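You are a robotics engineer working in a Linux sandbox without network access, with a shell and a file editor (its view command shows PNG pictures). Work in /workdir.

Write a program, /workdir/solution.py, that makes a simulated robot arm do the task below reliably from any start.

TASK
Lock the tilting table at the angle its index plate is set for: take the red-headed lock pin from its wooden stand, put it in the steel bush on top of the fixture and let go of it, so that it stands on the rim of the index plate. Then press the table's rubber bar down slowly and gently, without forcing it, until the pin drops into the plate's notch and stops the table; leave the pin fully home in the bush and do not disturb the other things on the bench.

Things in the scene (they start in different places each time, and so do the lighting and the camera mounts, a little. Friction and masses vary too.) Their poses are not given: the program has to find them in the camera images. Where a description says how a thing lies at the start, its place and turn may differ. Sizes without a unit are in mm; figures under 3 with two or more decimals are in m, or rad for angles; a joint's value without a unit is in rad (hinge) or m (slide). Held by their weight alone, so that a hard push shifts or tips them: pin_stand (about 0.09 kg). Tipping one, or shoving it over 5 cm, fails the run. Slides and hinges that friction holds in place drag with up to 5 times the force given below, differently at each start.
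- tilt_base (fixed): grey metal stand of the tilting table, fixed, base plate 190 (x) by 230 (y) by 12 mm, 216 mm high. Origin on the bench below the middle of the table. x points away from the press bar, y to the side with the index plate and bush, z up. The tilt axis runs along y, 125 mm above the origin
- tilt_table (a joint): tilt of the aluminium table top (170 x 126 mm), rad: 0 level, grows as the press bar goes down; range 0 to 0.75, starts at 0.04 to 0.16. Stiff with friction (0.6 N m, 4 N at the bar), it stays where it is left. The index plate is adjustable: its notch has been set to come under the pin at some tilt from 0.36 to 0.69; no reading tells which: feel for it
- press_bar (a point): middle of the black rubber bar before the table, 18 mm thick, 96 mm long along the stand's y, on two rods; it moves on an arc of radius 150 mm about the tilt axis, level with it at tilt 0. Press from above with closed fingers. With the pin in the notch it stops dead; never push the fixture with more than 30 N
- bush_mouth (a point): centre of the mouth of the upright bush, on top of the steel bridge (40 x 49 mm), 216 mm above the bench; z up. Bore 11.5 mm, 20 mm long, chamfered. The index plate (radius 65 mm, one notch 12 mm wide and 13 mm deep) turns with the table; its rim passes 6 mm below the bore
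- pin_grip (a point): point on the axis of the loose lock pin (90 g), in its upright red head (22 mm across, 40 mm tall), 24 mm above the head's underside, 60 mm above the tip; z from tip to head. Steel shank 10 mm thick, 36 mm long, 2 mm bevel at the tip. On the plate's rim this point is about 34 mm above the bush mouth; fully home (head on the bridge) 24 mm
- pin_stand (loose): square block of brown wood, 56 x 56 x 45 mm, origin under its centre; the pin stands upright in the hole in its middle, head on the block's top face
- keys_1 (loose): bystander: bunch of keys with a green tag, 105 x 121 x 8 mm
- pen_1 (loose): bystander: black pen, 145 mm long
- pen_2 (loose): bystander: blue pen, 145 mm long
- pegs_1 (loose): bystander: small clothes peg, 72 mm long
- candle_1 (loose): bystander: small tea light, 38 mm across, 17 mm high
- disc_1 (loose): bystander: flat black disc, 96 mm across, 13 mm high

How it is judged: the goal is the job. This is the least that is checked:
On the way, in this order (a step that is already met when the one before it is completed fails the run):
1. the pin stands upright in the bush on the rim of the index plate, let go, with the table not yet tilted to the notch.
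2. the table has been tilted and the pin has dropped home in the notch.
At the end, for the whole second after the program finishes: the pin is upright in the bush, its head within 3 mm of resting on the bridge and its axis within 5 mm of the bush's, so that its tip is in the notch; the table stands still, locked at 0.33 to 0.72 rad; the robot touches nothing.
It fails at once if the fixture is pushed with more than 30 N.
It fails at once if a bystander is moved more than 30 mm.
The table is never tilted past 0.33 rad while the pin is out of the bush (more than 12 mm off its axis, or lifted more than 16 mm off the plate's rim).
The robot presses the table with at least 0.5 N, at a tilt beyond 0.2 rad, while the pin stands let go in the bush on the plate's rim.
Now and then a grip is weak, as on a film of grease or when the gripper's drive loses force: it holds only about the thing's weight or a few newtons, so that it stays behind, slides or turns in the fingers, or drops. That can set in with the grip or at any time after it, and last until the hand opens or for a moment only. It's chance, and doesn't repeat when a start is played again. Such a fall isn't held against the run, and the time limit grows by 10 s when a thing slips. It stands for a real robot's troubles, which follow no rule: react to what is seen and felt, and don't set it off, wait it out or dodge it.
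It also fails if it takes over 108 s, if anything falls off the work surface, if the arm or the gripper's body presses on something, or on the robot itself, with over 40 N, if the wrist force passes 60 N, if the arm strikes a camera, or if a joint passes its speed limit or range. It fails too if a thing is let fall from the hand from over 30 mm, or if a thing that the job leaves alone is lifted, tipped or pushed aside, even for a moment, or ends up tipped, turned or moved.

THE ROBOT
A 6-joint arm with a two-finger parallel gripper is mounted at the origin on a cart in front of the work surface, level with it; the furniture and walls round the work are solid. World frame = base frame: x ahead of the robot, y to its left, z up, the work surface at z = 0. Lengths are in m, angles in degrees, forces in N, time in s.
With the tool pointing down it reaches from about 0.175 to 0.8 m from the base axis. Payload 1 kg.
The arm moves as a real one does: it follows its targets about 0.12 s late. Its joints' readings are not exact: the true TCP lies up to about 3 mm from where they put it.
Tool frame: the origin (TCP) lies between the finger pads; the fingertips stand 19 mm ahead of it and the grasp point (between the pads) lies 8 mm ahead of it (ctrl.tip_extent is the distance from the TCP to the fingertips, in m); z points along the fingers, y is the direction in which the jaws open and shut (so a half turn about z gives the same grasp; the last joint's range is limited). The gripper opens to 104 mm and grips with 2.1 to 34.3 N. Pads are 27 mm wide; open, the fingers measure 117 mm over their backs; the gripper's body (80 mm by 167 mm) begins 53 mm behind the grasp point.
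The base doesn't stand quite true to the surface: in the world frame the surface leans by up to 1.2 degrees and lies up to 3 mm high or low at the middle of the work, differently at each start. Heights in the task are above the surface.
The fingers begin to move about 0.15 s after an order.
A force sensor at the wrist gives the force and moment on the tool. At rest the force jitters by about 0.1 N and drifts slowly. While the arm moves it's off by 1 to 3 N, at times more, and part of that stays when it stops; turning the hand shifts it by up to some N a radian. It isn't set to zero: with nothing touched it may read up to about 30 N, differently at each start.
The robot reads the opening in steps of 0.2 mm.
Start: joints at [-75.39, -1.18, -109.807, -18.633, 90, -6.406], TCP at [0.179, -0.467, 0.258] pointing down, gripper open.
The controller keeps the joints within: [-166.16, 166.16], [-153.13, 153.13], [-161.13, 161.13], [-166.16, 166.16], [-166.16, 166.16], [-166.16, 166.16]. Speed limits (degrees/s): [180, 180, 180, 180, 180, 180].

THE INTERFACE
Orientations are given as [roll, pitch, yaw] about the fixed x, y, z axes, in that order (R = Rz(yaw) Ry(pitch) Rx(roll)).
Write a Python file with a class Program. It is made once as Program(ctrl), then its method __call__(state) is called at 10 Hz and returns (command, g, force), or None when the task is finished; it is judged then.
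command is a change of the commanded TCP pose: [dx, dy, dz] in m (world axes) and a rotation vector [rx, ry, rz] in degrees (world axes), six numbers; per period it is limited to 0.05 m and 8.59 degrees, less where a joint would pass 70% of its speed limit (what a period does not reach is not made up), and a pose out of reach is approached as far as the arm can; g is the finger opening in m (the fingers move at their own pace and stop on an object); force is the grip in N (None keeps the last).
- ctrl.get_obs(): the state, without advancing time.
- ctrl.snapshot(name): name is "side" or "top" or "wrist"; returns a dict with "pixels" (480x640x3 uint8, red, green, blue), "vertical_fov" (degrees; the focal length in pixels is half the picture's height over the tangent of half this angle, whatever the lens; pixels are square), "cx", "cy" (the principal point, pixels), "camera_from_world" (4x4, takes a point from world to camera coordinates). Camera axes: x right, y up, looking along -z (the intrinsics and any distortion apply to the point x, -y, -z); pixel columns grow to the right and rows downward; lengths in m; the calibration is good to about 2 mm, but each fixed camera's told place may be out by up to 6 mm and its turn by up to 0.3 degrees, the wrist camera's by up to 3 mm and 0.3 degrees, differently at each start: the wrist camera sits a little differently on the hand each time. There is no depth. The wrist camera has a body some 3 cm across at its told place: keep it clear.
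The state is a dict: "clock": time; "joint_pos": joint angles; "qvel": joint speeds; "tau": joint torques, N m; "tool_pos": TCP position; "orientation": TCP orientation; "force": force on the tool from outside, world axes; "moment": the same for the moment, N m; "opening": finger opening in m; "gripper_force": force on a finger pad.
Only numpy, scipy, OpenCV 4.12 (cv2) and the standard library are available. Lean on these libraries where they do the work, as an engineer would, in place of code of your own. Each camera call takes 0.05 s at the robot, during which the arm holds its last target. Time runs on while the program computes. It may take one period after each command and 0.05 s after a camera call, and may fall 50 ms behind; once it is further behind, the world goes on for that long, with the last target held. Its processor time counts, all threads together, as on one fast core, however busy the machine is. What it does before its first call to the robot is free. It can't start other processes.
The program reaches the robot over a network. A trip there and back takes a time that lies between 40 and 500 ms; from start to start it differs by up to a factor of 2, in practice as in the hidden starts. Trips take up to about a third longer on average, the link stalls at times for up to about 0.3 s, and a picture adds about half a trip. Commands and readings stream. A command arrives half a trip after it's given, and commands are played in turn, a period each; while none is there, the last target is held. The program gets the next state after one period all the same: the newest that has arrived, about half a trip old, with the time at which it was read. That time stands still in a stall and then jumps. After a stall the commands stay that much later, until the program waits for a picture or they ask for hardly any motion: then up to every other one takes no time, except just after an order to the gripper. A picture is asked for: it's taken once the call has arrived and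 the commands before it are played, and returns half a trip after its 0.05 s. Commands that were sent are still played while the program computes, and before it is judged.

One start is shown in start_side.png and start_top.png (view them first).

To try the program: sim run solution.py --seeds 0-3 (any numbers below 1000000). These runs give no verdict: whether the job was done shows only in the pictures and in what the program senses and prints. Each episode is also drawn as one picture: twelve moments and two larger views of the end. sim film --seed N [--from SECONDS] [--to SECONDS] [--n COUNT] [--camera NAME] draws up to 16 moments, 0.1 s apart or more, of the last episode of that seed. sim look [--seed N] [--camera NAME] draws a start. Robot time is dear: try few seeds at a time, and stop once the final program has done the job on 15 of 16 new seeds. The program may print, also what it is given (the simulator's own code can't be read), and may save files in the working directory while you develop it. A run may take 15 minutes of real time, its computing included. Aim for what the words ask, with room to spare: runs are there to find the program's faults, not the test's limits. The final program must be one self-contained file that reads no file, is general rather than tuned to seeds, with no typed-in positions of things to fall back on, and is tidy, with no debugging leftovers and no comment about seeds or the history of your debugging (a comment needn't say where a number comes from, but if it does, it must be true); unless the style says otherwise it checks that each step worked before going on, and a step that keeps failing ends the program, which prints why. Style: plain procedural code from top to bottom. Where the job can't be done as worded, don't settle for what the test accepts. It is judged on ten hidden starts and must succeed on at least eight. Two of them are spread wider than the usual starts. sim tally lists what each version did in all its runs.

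View /workdir/start_side.png

View /workdir/start_top.png

```bash
cd /workdir; ls -la; sim --help; sim run --help; sim look --help; sim film --help; nproc; python3 -V
```

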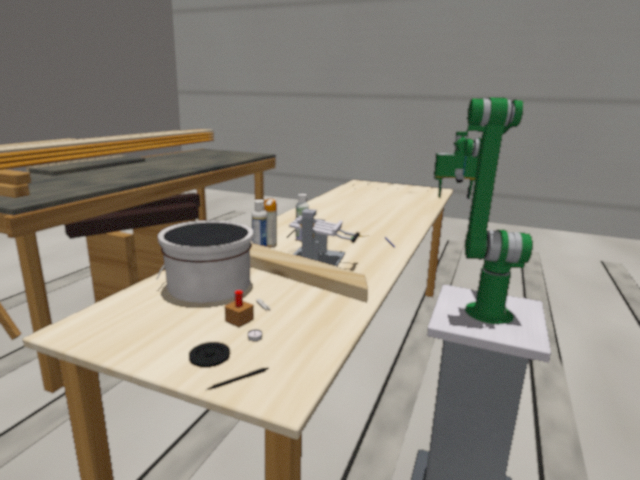

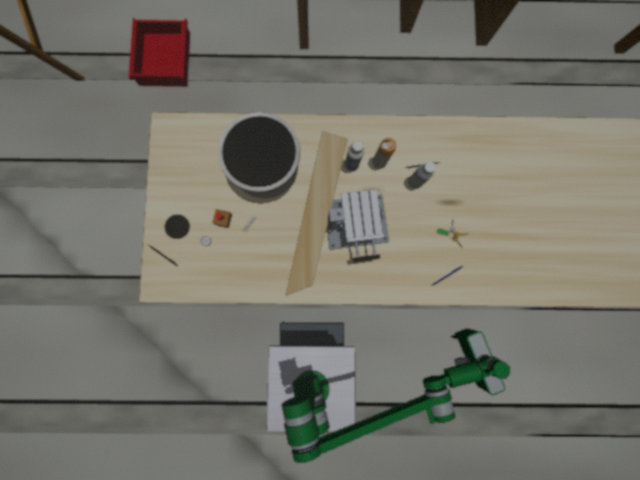

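```text
total 796
drwxr-xr-x  3 agent agent   4096 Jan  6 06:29 .
drwxr-xr-x 23 root  root    4096 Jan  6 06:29 ..
drwxr-xr-x  2 agent agent   4096 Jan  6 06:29 pics
-rw-r--r--  1 agent agent 424544 Jan  1  1970 start_side.png
-rw-r--r--  1 agent agent 374874 Jan  1  1970 start_top.png
usage: sim [-h] {run,look,film,tally} ...

positional arguments:
  {run,look,film,tally}

options:
  -h, --help            show this help message and exit
usage: sim run [-h] [--seeds SEEDS] [--film] program

positional arguments:
  program

options:
  -h, --help     show this help message and exit
  --seeds SEEDS
  --film
usage: sim look [-h] [--seed SEED] [--camera CAMERA]

options:
  -h, --help       show this help message and exit
  --seed SEED
  --camera CAMERA
usage: sim film [-h] [--seed SEED] [--from START] [--to STOP] [--n N]
                [--camera CAMERA]

options:
  -h, --help       show this help message and exit
  --seed SEED
  --from START
  --to STOP
  --n N
  --camera CAMERA
4
Python 3.13.15
```

```bash
cd /workdir; for s in 0 1 2 3 4 5; do sim look --seed $s --camera top; done; sim look --seed 0 --camera wrist; sim look --seed 0;  ls pics; sim tally
```

```text
picture: /workdir/pics/look_1.png
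picture: /workdir/pics/look_2.png
picture: /workdir/pics/look_3.png
picture: /workdir/pics/look_4.png
picture: /workdir/pics/look_5.png
picture: /workdir/pics/look_6.png
picture: /workdir/pics/look_7.png
picture: /workdir/pics/look_8.png
look_1.png
look_2.png
look_3.png
look_4.png
look_5.png
look_6.png
look_7.png
look_8.png
no runs yet
```

```bash
cd /workdir; python3 -c "
import cv2,numpy as np
I=[cv2.imread(f'pics/look_{i}.png') for i in range(1,9)]
print([i.shape for i in I])
cv2.imwrite('m.png',np.vstack([np.hstack(I[:3]),np.hstack(I[3:6])]))
"
```

View /workdir/m.png

View /workdir/pics/look_7.png

```text
[(480, 640, 3), (480, 640, 3), (480, 640, 3), (480, 640, 3), (480, 640, 3), (480, 640, 3), (480, 640, 3), (480, 640, 3)]
```

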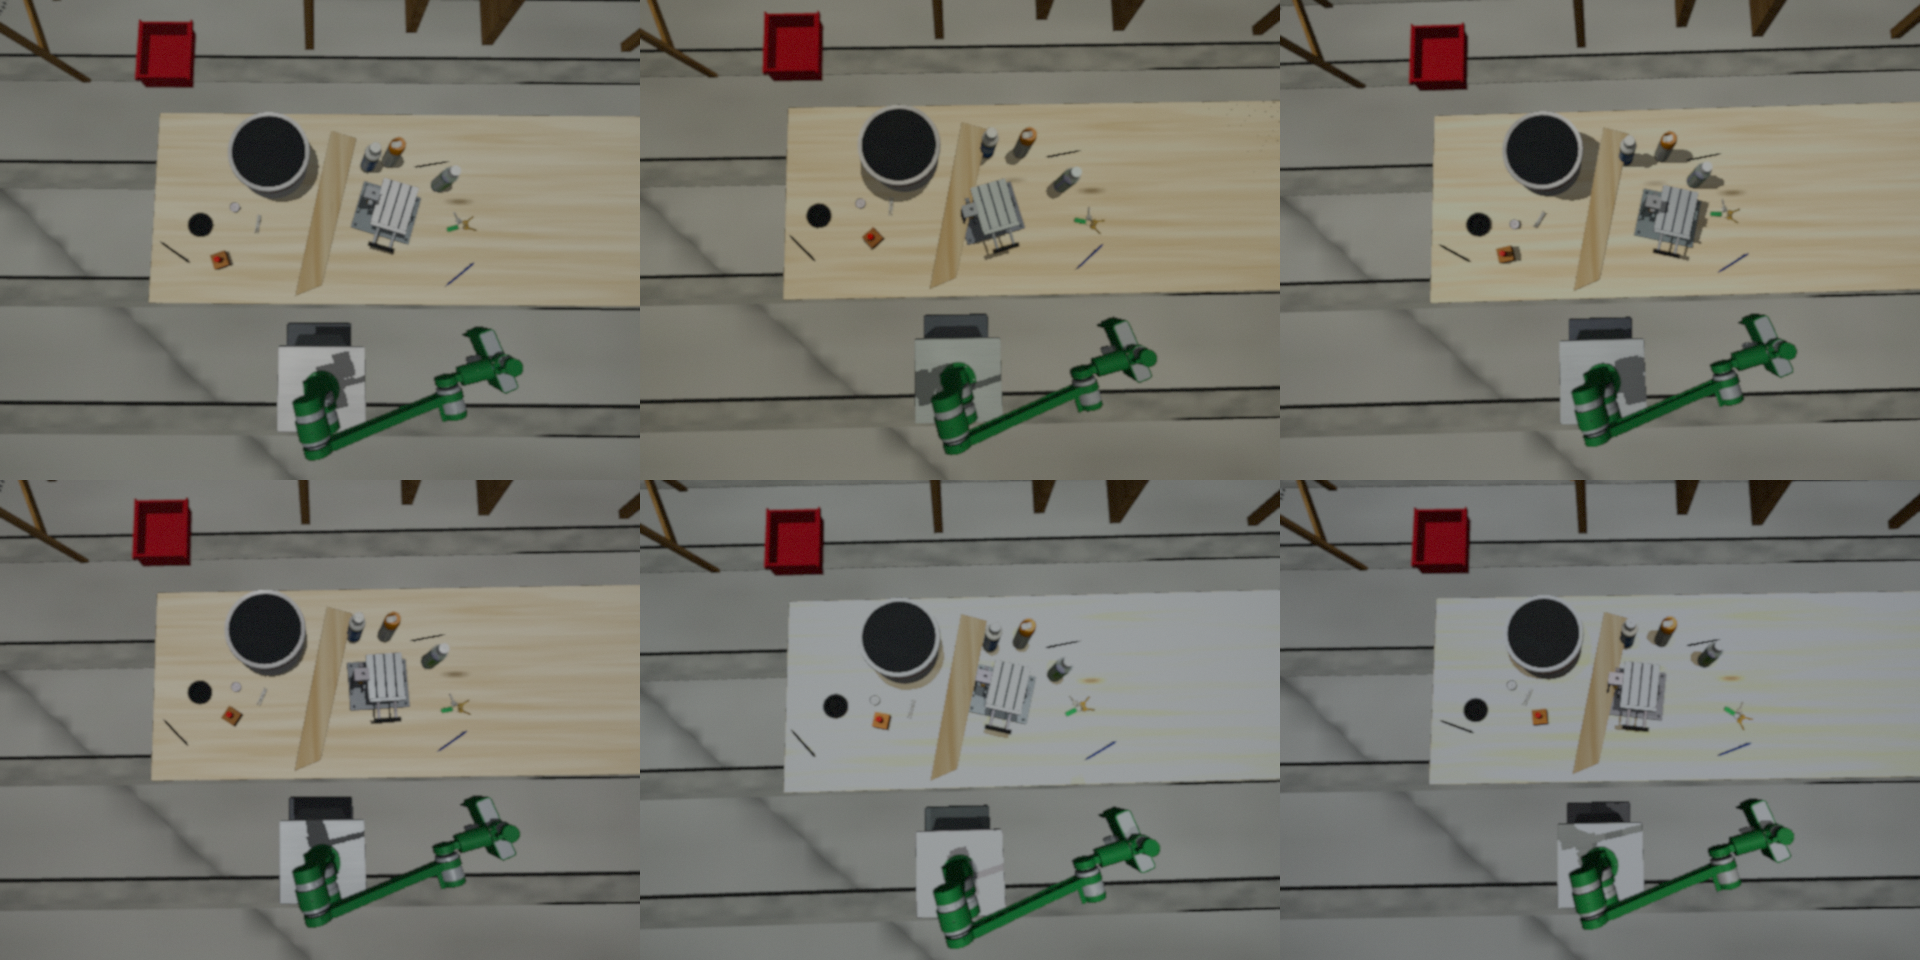

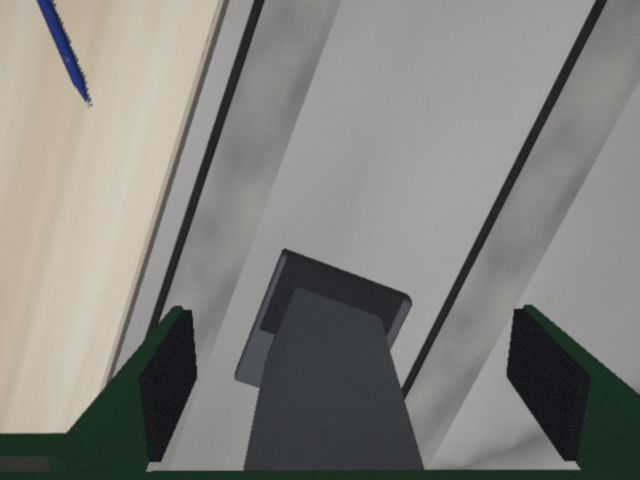

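```bash
cd /workdir; mkdir -p d; cat > p0.py <<'E'
import numpy as np, cv2, pickle
from scipy.spatial.transform import Rotation as Ro
np.set_printoptions(precision=4,suppress=True)
class Program:
    def __init__(s,c):
        s.c=c
        print([a for a in dir(c) if not a.startswith('_')], c.tip_extent)
        st=c.get_obs(); print(st)
        for n in ['top','side','wrist']:
            p=c.snapshot(n); print(n,{k:v for k,v in p.items() if k!='pixels'}); W=np.linalg.inv(p['camera_from_world']);print(W)
        T=np.eye(4);T[:3,:3]=Ro.from_euler('xyz',st['orientation'],degrees=True).as_matrix();T[:3,3]=st['tool_pos']
        print(T);print(np.linalg.inv(T)@W)
    def __call__(s,st): return None
E
sim run p0.py --seeds 0
```

```text
seed 0: ran (2.19 s)
  peaks (forces smoothed over 0.04 s; joint_speed as a share of its limit): {'wrist_N': 0.01, 'joint_speed': 0.0}
  printed:
    ['PlanningError', 'get_obs', 'snapshot', 'tip_extent'] 0.019
    {'clock': 0.0, 'joint_pos': array([ -75.2704,   -1.1783, -110.0233,  -18.3443,   90.0935,   -6.4087]), 'qvel': array([ 0.0439, -0.0479, -0.0858, -0.0119, -0.0982,  0.0119]), 'tau': array([ -0.0295, -10.3971,   9.134 ,  -1.8279,  -0.0112,   0.0052]), 'tool_pos': array([ 0.18  , -0.4643,  0.2548]), 'orientation': array([-179.8512,    0.4871,  -68.8615]), 'force': array([  8.386 ,  16.1558, -27.0634]), 'moment': array([ 0.516 , -0.0269,  0.1445]), 'gripper_force': 0.0, 'opening': 0.103812}
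    top {'vertical_fov': 64.33842957397263, 'cx': 315.00183268728154, 'cy': 238.70253526498539, 'camera_from_world': array([[ 0.0026, -1.    , -0.0092,  0.0244],
           [ 0.9926,  0.0015,  0.121 , -0.5511],
           [-0.121 , -0.0094,  0.9926, -1.3957],
           [ 0.    ,  0.    ,  0.    ,  1.    ]])}
    [[ 0.0026  0.9926 -0.121   0.378 ]
     [-1.      0.0015 -0.0094  0.0121]
     [-0.0092  0.121   0.9926  1.4523]
     [ 0.      0.      0.      1.    ]]
    side {'vertical_fov': 58.07847857270785, 'cx': 317.85444291833306, 'cy': 235.7947132641123, 'camera_from_world': array([[-0.924 , -0.382 , -0.018 ,  0.4799],
           [ 0.1026, -0.2929,  0.9506, -0.1917],
           [-0.3684,  0.8765,  0.3098, -1.2451],
           [ 0.    ,  0.    ,  0.    ,  1.    ]])}
    [[-0.924   0.1026 -0.3684  0.0043]
     [-0.382  -0.2929  0.8765  1.2186]
     [-0.018   0.9506  0.3098  0.5766]
     [ 0.      0.      0.      1.    ]]
    wrist {'vertical_fov': 52.25300582246888, 'cx': 318.8811418729564, 'cy': 242.9536062529473, 'camera_from_world': array([[-0.9328, -0.3603, -0.003 ,  0.011 ],
           [ 0.3456, -0.8925, -0.2898, -0.4385],
           [ 0.1018, -0.2714,  0.9571, -0.5326],
           [ 0.    ,  0.    ,  0.    ,  1.    ]])}
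    [[-0.9328  0.3456  0.1018  0.216 ]
     [-0.3603 -0.8925 -0.2714 -0.5319]
     [-0.003  -0.2898  0.9571  0.3827]
     [ 0.      0.      0.      1.    ]]
    [[ 0.3606 -0.9327 -0.0006  0.18  ]
     [-0.9327 -0.3606  0.0089 -0.4643]
     [-0.0085 -0.0026 -1.      0.2548]
     [ 0.      0.      0.      1.    ]]
    [[-0.0003  0.9595  0.2816  0.0749]
     [ 1.      0.0002  0.0005 -0.0095]
     [ 0.0004  0.2816 -0.9595 -0.1285]
     [ 0.      0.      0.      1.    ]]
1 run
```

```bash
cd /workdir; cat > lib.py <<'E'
import numpy as np, cv2, pickle, time
from scipy.spatial.transform import Rotation as Ro
np.set_printoptions(precision=4,suppress=True,linewidth=200)
def down(yaw,pitch=0): return Ro.from_euler('z',yaw,degrees=True)*Ro.from_euler('y',pitch,degrees=True)*Ro.from_euler('x',180,degrees=True)
class Base:
    def __init__(s,c):
        s.c=c; s.st=c.get_obs(); s.p=s.st['tool_pos'].copy(); s.R=s.rot(); s.g=0.104; s.f=30; s.gen=s.run(); s.log=[]; s.pics=[]
        s.tag='%d'%(abs(s.st['force'][0])*1000)
    def rot(s): return Ro.from_euler('xyz',s.st['orientation'],degrees=True)
    def __call__(s,st):
        s.st=st; s.log.append((st,s.p.copy()))
        r=next(s.gen,None)
        if r is None: pickle.dump((s.log,s.pics),open(f'd/{s.name}_{s.tag}.pkl','wb')); print('tag',s.tag)
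        return r
    def step(s,p,R):
        c=np.r_[p-s.p,(R*s.R.inv()).as_rotvec(degrees=True)]; s.p=np.array(p); s.R=R
        yield c,s.g,s.f
    def wait(s,n):
        for i in range(n): yield from s.step(s.p,s.R)
    def move(s,p,R,v=0.25,w=50):
        p=np.array(p,float);p0=s.p.copy();R0=s.R;rv=(R*R0.inv()).as_rotvec()
        n=int(max(np.linalg.norm(p-p0)/v,np.degrees(np.linalg.norm(rv))/w)*15)+3
        for i in range(1,n+1):
            u=i/n;u=u*u*(3-2*u)
            yield from s.step(p0+(p-p0)*u,Ro.from_rotvec(rv*u)*R0)
    def snap(s,n):
        p=s.c.snapshot(n); p['name']=n; p['st']=s.c.get_obs(); s.pics.append(p); return p
E
cat > e1.py <<'E'
class Program(Base):
    name='e1'
    def run(s):
        s.snap('top');s.snap('side')
        yield from s.move([0.3,-0.4,0.42],down(-50))
        for p,y in [([0.52,-0.2,0.45],0),([0.54,-0.14,0.32],0),([0.54,-0.14,0.32],90),([0.48,0.35,0.32],60),([0.48,0.35,0.17],60)]:
            yield from s.move(p,down(y)); yield from s.wait(8); print(s.st['clock'],s.st['tool_pos']-s.p,s.st['orientation'],s.st['joint_pos'],s.st['force']); s.snap('wrist'); print(s.c.get_obs()['clock'])
        s.g=0; yield from s.wait(15); s.snap('wrist')
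E
cat lib.py e1.py > t.py; sim run t.py --seeds 0; sim run t.py --seeds 4; ls d
```

```text
seed 0: ran (21.07 s)
  peaks (forces smoothed over 0.04 s; joint_speed as a share of its limit): {'wrist_N': 0.81, 'joint_speed': 0.26}
  printed:
    4.8083 [-0.0008 -0.0025  0.0027] [179.8519  -0.4922  -0.1166] [-27.0845   6.3014 -70.9548  12.238   90.0912 -26.9668] [  6.9916  15.5238 -27.6566]
    5.1167
    7.0083 [-0.0007 -0.0025  0.0028] [179.8438  -0.5029  -0.1516] [-20.5529   5.4865 -92.5159  -8.5282  90.0289 -20.4004] [  7.086   15.9206 -27.0892]
    7.3083
    11.0 [-0.0008 -0.0025  0.0027] [179.8544  -0.4933  89.9114] [ -20.7126    5.7179  -92.0316   -7.712    90.5129 -110.6235] [  7.8319  14.8624 -27.2941]
    11.3
    15.3 [-0.0007 -0.0025  0.0027] [179.8526  -0.4937  59.8521] [ 30.4983  11.039  -86.1862  -7.7278  90.1136 -29.3527] [  7.4208  14.7863 -27.2577]
    15.5917
    17.6 [-0.0007 -0.0024  0.0028] [179.8411  -0.5039  59.8815] [  30.5073   18.9122 -101.4036  -30.8329   90.1087  -29.373 ] [  7.0966  14.5443 -27.5824]
    17.9
    tag 8385
seed 0 drawn, picture: /workdir/pics/film_2_0.png
1 run
seed 4: ran (21.42 s)
  peaks (forces smoothed over 0.04 s; joint_speed as a share of its limit): {'wrist_N': 0.92, 'joint_speed': 0.26}
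  printed:
    4.875 [ 0.0015 -0.0023  0.0027] [-179.8795   -0.5535   -0.0043] [-27.047    6.6853 -70.495   12.3814  90.359  -27.0419] [-17.5106  -0.88    -5.1495]
    5.2167
    7.125 [ 0.0014 -0.0031  0.0028] [179.9256  -0.4849  -0.04  ] [-20.5502   5.8642 -92.0776  -8.422   90.1002 -20.5095] [-17.8254  -1.8079  -5.9942]
    7.4583
    11.1583 [ 0.0018 -0.0015  0.0027] [-179.9583   -0.521    90.1424] [ -20.5128    6.1728  -91.4469   -7.3969   90.4728 -110.6563] [-18.0241  -0.8378  -5.681 ]
    11.5083
    15.5083 [ 0.0019 -0.0016  0.0027] [-179.956    -0.5166   60.0826] [ 30.3931  11.4924 -85.6103  -7.5296  90.2941 -29.6886] [-17.7404  -1.8272  -5.9897]
    15.8583
    17.8583 [ 0.0019 -0.0015  0.0028] [-179.9669   -0.5247   60.114 ] [  30.4016   19.2993 -100.8326  -30.5711   90.2888  -29.7114] [-17.5745  -1.1249  -5.5302]
    18.1917
    tag 18954
seed 4 drawn, picture: /workdir/pics/film_3_4.png
1 run
e1_18954.pkl
e1_8385.pkl
```

```bash
cd /workdir; cat > show.py <<'E'
import sys,pickle,cv2,numpy as np
def grid(I,n):
    I=list(I)
    while len(I)%n: I.append(I[0]*0)
    return np.vstack([np.hstack(I[i:i+n]) for i in range(0,len(I),n)])
if __name__=='__main__':
    log,pics=pickle.load(open(sys.argv[1],'rb'))
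    cv2.imwrite(sys.argv[2],grid([p['pixels'][...,::-1] for p in pics if p['name']=='wrist'],3))
E
python3 show.py d/e1_8385.pkl m.png;python3 show.py d/e1_18954.pkl m2.png
```

View /workdir/m.png

View /workdir/m2.png

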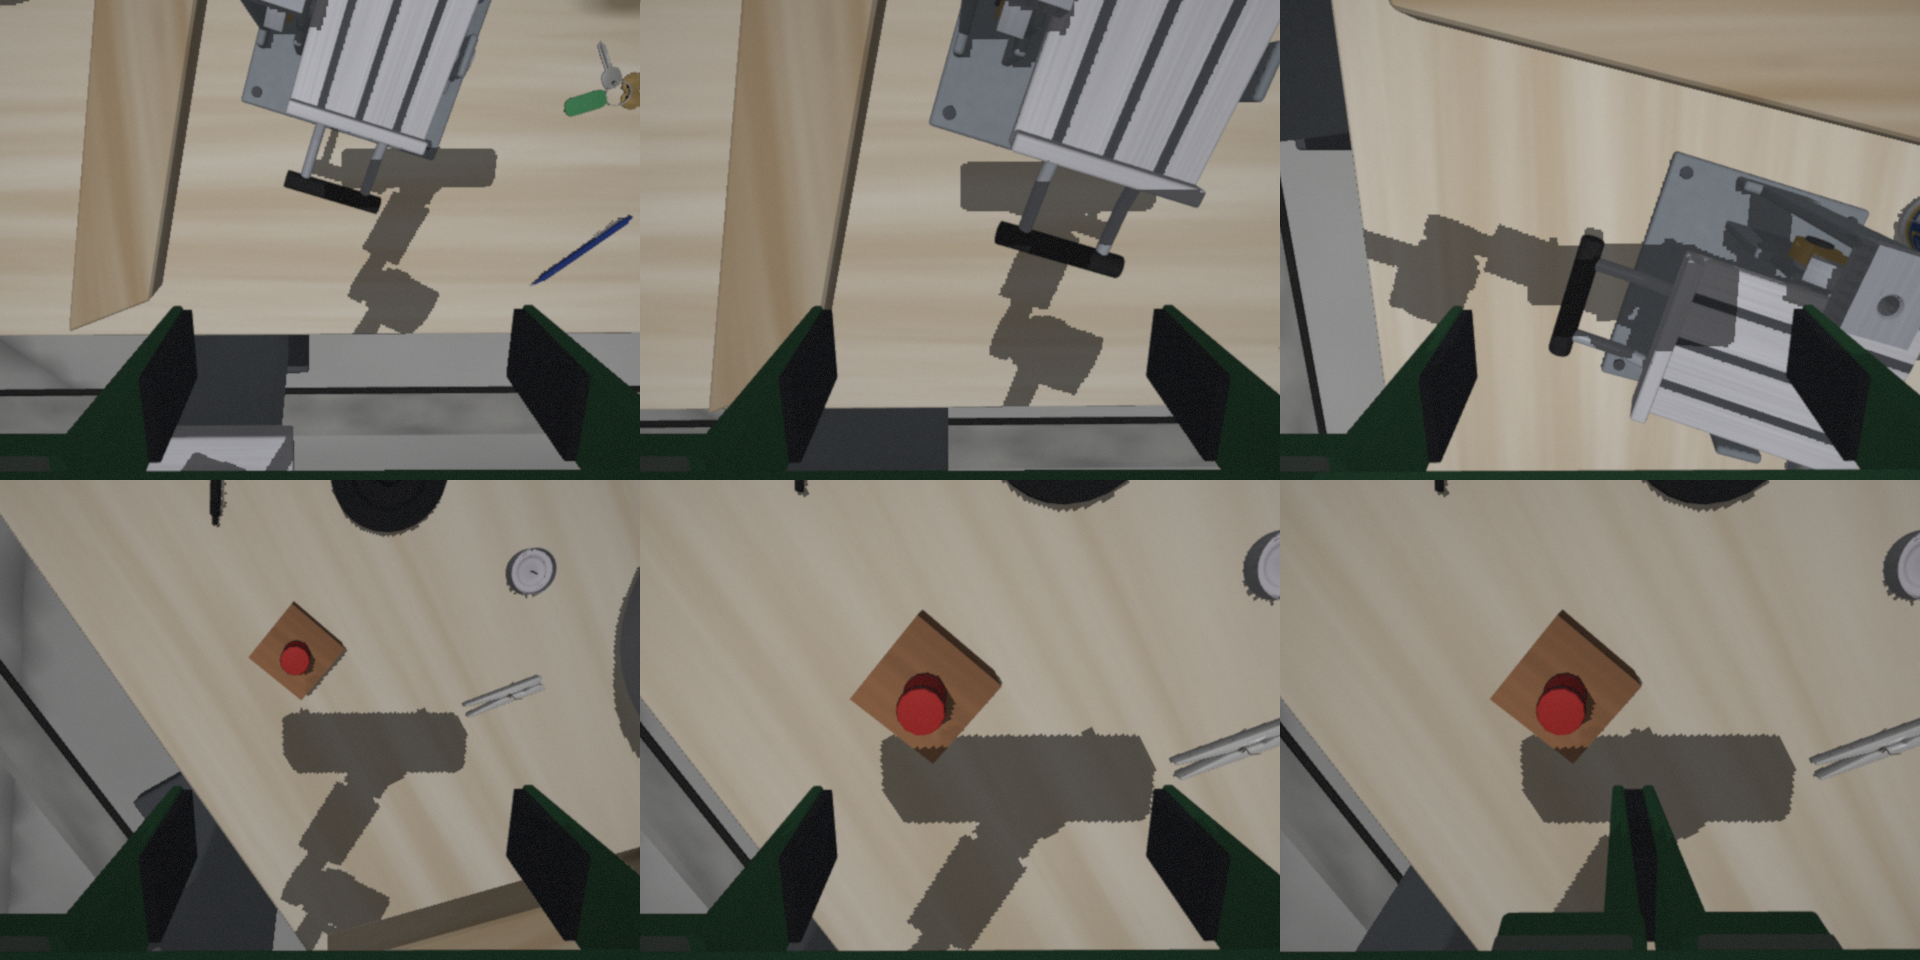

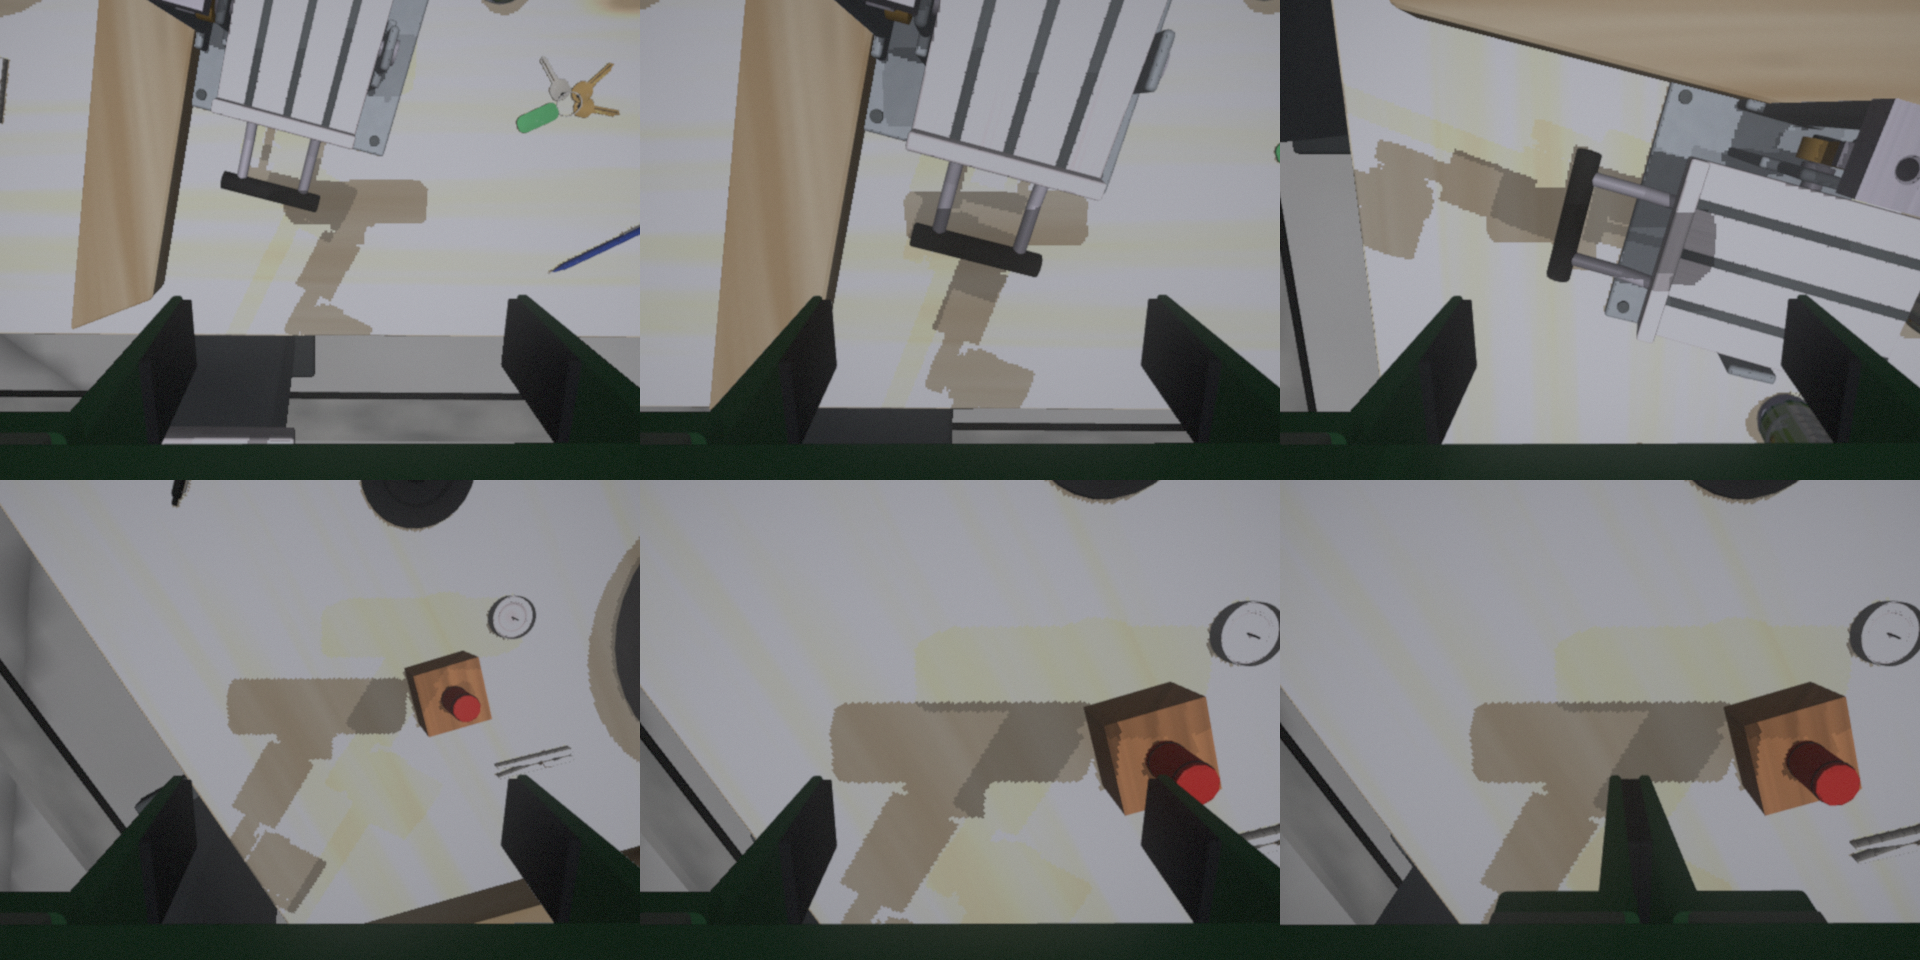

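```bash
cd /workdir; cat > geo.py <<'E'
import numpy as np,pickle,cv2
np.set_printoptions(precision=4,suppress=True,linewidth=200)
def foc(p): return 240/np.tan(np.radians(p['vertical_fov'])/2)
def ray(p,uv):
    W=np.linalg.inv(p['camera_from_world']);f=foc(p)
    d=W[:3,:3]@np.array([(uv[0]-p['cx'])/f,-(uv[1]-p['cy'])/f,-1]);return W[:3,3],d/np.linalg.norm(d)
def onz(p,uv,z):
    o,d=ray(p,uv);return o+d*(z-o[2])/d[2]
def tri(L):
    A=0;b=0
    for p,uv in L:
        o,d=ray(p,uv);M=np.eye(3)-np.outer(d,d);A=A+M;b=b+M@o
    return np.linalg.solve(A,b)
E
python3 -c "
from geo import *
l,P=pickle.load(open('d/e1_8385.pkl','rb'))
print(onz(P[4],(610,304),.216), tri([(P[2],(332,191)),(P[3],(419,250)),(P[4],(296,295))]))
print(tri([(P[5],(295,180)),(P[6],(280,231))]))
cv2.imwrite('a.png',cv2.resize(P[0]['pixels'][130:290,310:470,::-1],None,fx=5,fy=5,interpolation=cv2.INTER_CUBIC))
a=cv2.resize(P[1]['pixels'][170:330,220:380,::-1],None,fx=5,fy=5,interpolation=cv2.INTER_CUBIC)
cv2.imwrite('a.png',np.hstack([cv2.imread('a.png'),a]))
l,P=pickle.load(open('d/e1_18954.pkl','rb'))
print(onz(P[4],(628,168),.216), tri([(P[2],(270,191)),(P[3],(336,250)),(P[4],(294,215))]))
print(tri([(P[5],(466,229)),(P[7],(558,305))]))
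print(np.diff([s['clock'] for s,_ in l])[:60])
print([round(s['opening'],4) for s,_ in l[-18:]])
print(np.array([np.r_[s['clock'],s['tool_pos']-p,s['force']] for s,p in l[:50]]))
"
```

View /workdir/a.png

```text
[ 0.6813 -0.1691  0.216 ] [ 0.5121 -0.2057  0.1129]
[0.4663 0.3781 0.0927]
[ 0.6804 -0.097   0.216 ] [ 0.5137 -0.1448  0.1101]
[0.5627 0.2803 0.0853]
[0.6833 0.1    0.1    0.1    0.0917 0.1083 0.1    0.0917 0.1083 0.1    0.1    0.1    0.1    0.0917 0.1083 0.1    0.1    0.0917 0.1083 0.1    0.1    0.0917 0.1083 0.1    0.1    0.0917 0.1083 0.1
 0.1    0.1    0.1    0.1    0.1    0.0834 0.     0.2083 0.1    0.1    0.1083 0.1    0.1    0.1    0.0917 0.45   0.0917 0.1083 0.1    0.1    0.1    0.1    0.1    0.0917 0.1    0.1083 0.1    0.1
 0.1    0.1    0.1    0.1   ]
[0.1038, 0.1038, 0.1038, 0.1038, 0.1038, 0.1038, 0.094, 0.0704, 0.0397, 0.0112, 0.0013, 0.0005, 0.0005, 0.0005, 0.0005, 0.0005, 0.0005, 0.0005]
[[  0.       0.       0.       0.     -18.9548  -1.5828  -5.735 ]
 [  0.6833  -0.0016  -0.0008  -0.0021 -18.9007  -1.3644  -5.6283]
 [  0.7833  -0.006   -0.0032  -0.008  -18.901   -1.7653  -5.8585]
 [  0.8833  -0.0125  -0.0066  -0.0168 -18.6619  -0.9357  -6.3022]
 [  0.9833  -0.0189  -0.0106  -0.0256 -18.6778  -1.7527  -6.0341]
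 [  1.075   -0.0248  -0.0144  -0.0333 -17.9253  -0.5092  -4.9343]
 [  1.1833  -0.0285  -0.0171  -0.0382 -19.06    -0.5765  -5.5969]
 [  1.2833  -0.0315  -0.0191  -0.0424 -19.0709  -0.8496  -5.7372]
 [  1.375   -0.0344  -0.0207  -0.0463 -16.9919  -1.0346  -7.0664]
 [  1.4833  -0.0342  -0.0207  -0.0461 -17.7762  -1.8474  -9.5307]
 [  1.5833  -0.0337  -0.0205  -0.0454 -18.4141  -2.5412  -6.2997]
 [  1.6833  -0.0318  -0.0195  -0.0428 -19.035   -1.7137  -5.9646]
 [  1.7833  -0.0289  -0.0179  -0.0391 -17.2853  -2.201   -6.1996]
 [  1.8833  -0.0252  -0.0155  -0.0328 -17.3021  -1.2872  -5.1682]
 [  1.975   -0.0201  -0.0126  -0.0253 -17.9007  -1.4229  -4.8624]
 [  2.0833  -0.0117  -0.0079  -0.0144 -18.0531  -1.5239  -4.6725]
 [  2.1833  -0.0055  -0.005   -0.0054 -18.4523  -1.4461  -4.5867]
 [  2.2833  -0.0055  -0.0069  -0.0004 -19.0798  -1.388   -5.3673]
 [  2.375   -0.0109  -0.0126   0.0007 -18.0673  -1.6227  -5.7087]
 [  2.4833  -0.0198  -0.0207  -0.0002 -18.6779  -1.7476  -5.7925]
 [  2.5833  -0.0275  -0.028   -0.0015 -18.5454  -1.8386  -5.6716]
 [  2.6833  -0.0332  -0.0337  -0.0029 -19.1002  -1.1714  -4.5591]
 [  2.775   -0.0387  -0.039   -0.0039 -19.7441  -2.0158  -4.9896]
 [  2.8833  -0.0417  -0.0417  -0.004  -19.6205  -0.6812  -5.2148]
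 [  2.9833  -0.0449  -0.0442  -0.0037 -19.1689   0.2456  -6.3583]
 [  3.0833  -0.0472  -0.046   -0.0032 -18.7706  -1.4233  -7.07  ]
 [  3.175   -0.0497  -0.0482  -0.0034 -17.8709  -1.8476  -4.043 ]
 [  3.2833  -0.0485  -0.0472  -0.0032 -17.0325  -1.1257  -4.7705]
 [  3.3833  -0.0477  -0.0464  -0.0031 -16.0524  -0.4958  -5.4527]
 [  3.4833  -0.0458  -0.0446  -0.0028 -17.5914  -0.1785  -6.1092]
 [  3.5833  -0.0429  -0.042   -0.0024 -17.2545  -0.0208  -4.57  ]
 [  3.6833  -0.0389  -0.0382  -0.0018 -19.0585  -1.9891  -5.5851]
 [  3.7833  -0.0337  -0.0332  -0.0012 -18.2443  -1.0968  -5.5745]
 [  3.8833  -0.0274  -0.0269  -0.0004 -19.7277  -1.5901  -7.4057]
 [  3.9667  -0.0217  -0.021    0.0003 -18.0112  -2.4377  -7.0515]
 [  3.9667  -0.0232  -0.0225   0.     -18.0112  -2.4377  -7.0515]
 [  4.175   -0.0063  -0.008    0.0018 -18.0832  -2.9991  -5.6001]
 [  4.275   -0.0045  -0.0068   0.0019 -17.8633  -1.5941  -6.1812]
 [  4.375   -0.0038  -0.0072   0.0022 -18.3123  -1.5964  -5.8707]
 [  4.4833  -0.001   -0.0053   0.0025 -18.1744  -1.2497  -6.6179]
 [  4.5833   0.0012  -0.0023   0.0026 -18.1812  -0.7301  -6.4287]
 [  4.6833   0.0021  -0.0006   0.0027 -17.7083  -1.8884  -6.3086]
 [  4.7833   0.0019  -0.0014   0.0027 -18.2157  -1.8937  -5.0415]
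 [  4.875    0.0015  -0.0023   0.0027 -17.5106  -0.88    -5.1495]
 [  5.325    0.0009  -0.0042   0.0058 -18.085   -1.5174  -5.6072]
 [  5.4167  -0.0005  -0.0082   0.0141 -18.011   -1.1846  -5.5848]
 [  5.525   -0.0022  -0.0139   0.0265 -18.1798  -1.7023  -5.8978]
 [  5.625   -0.0033  -0.0193   0.0378 -18.1153  -1.5201  -5.5736]
 [  5.725   -0.0045  -0.023    0.0462 -17.8282  -2.3349  -4.2801]
 [  5.825   -0.0053  -0.0253   0.0517 -18.5085  -2.6261  -5.1967]]
```

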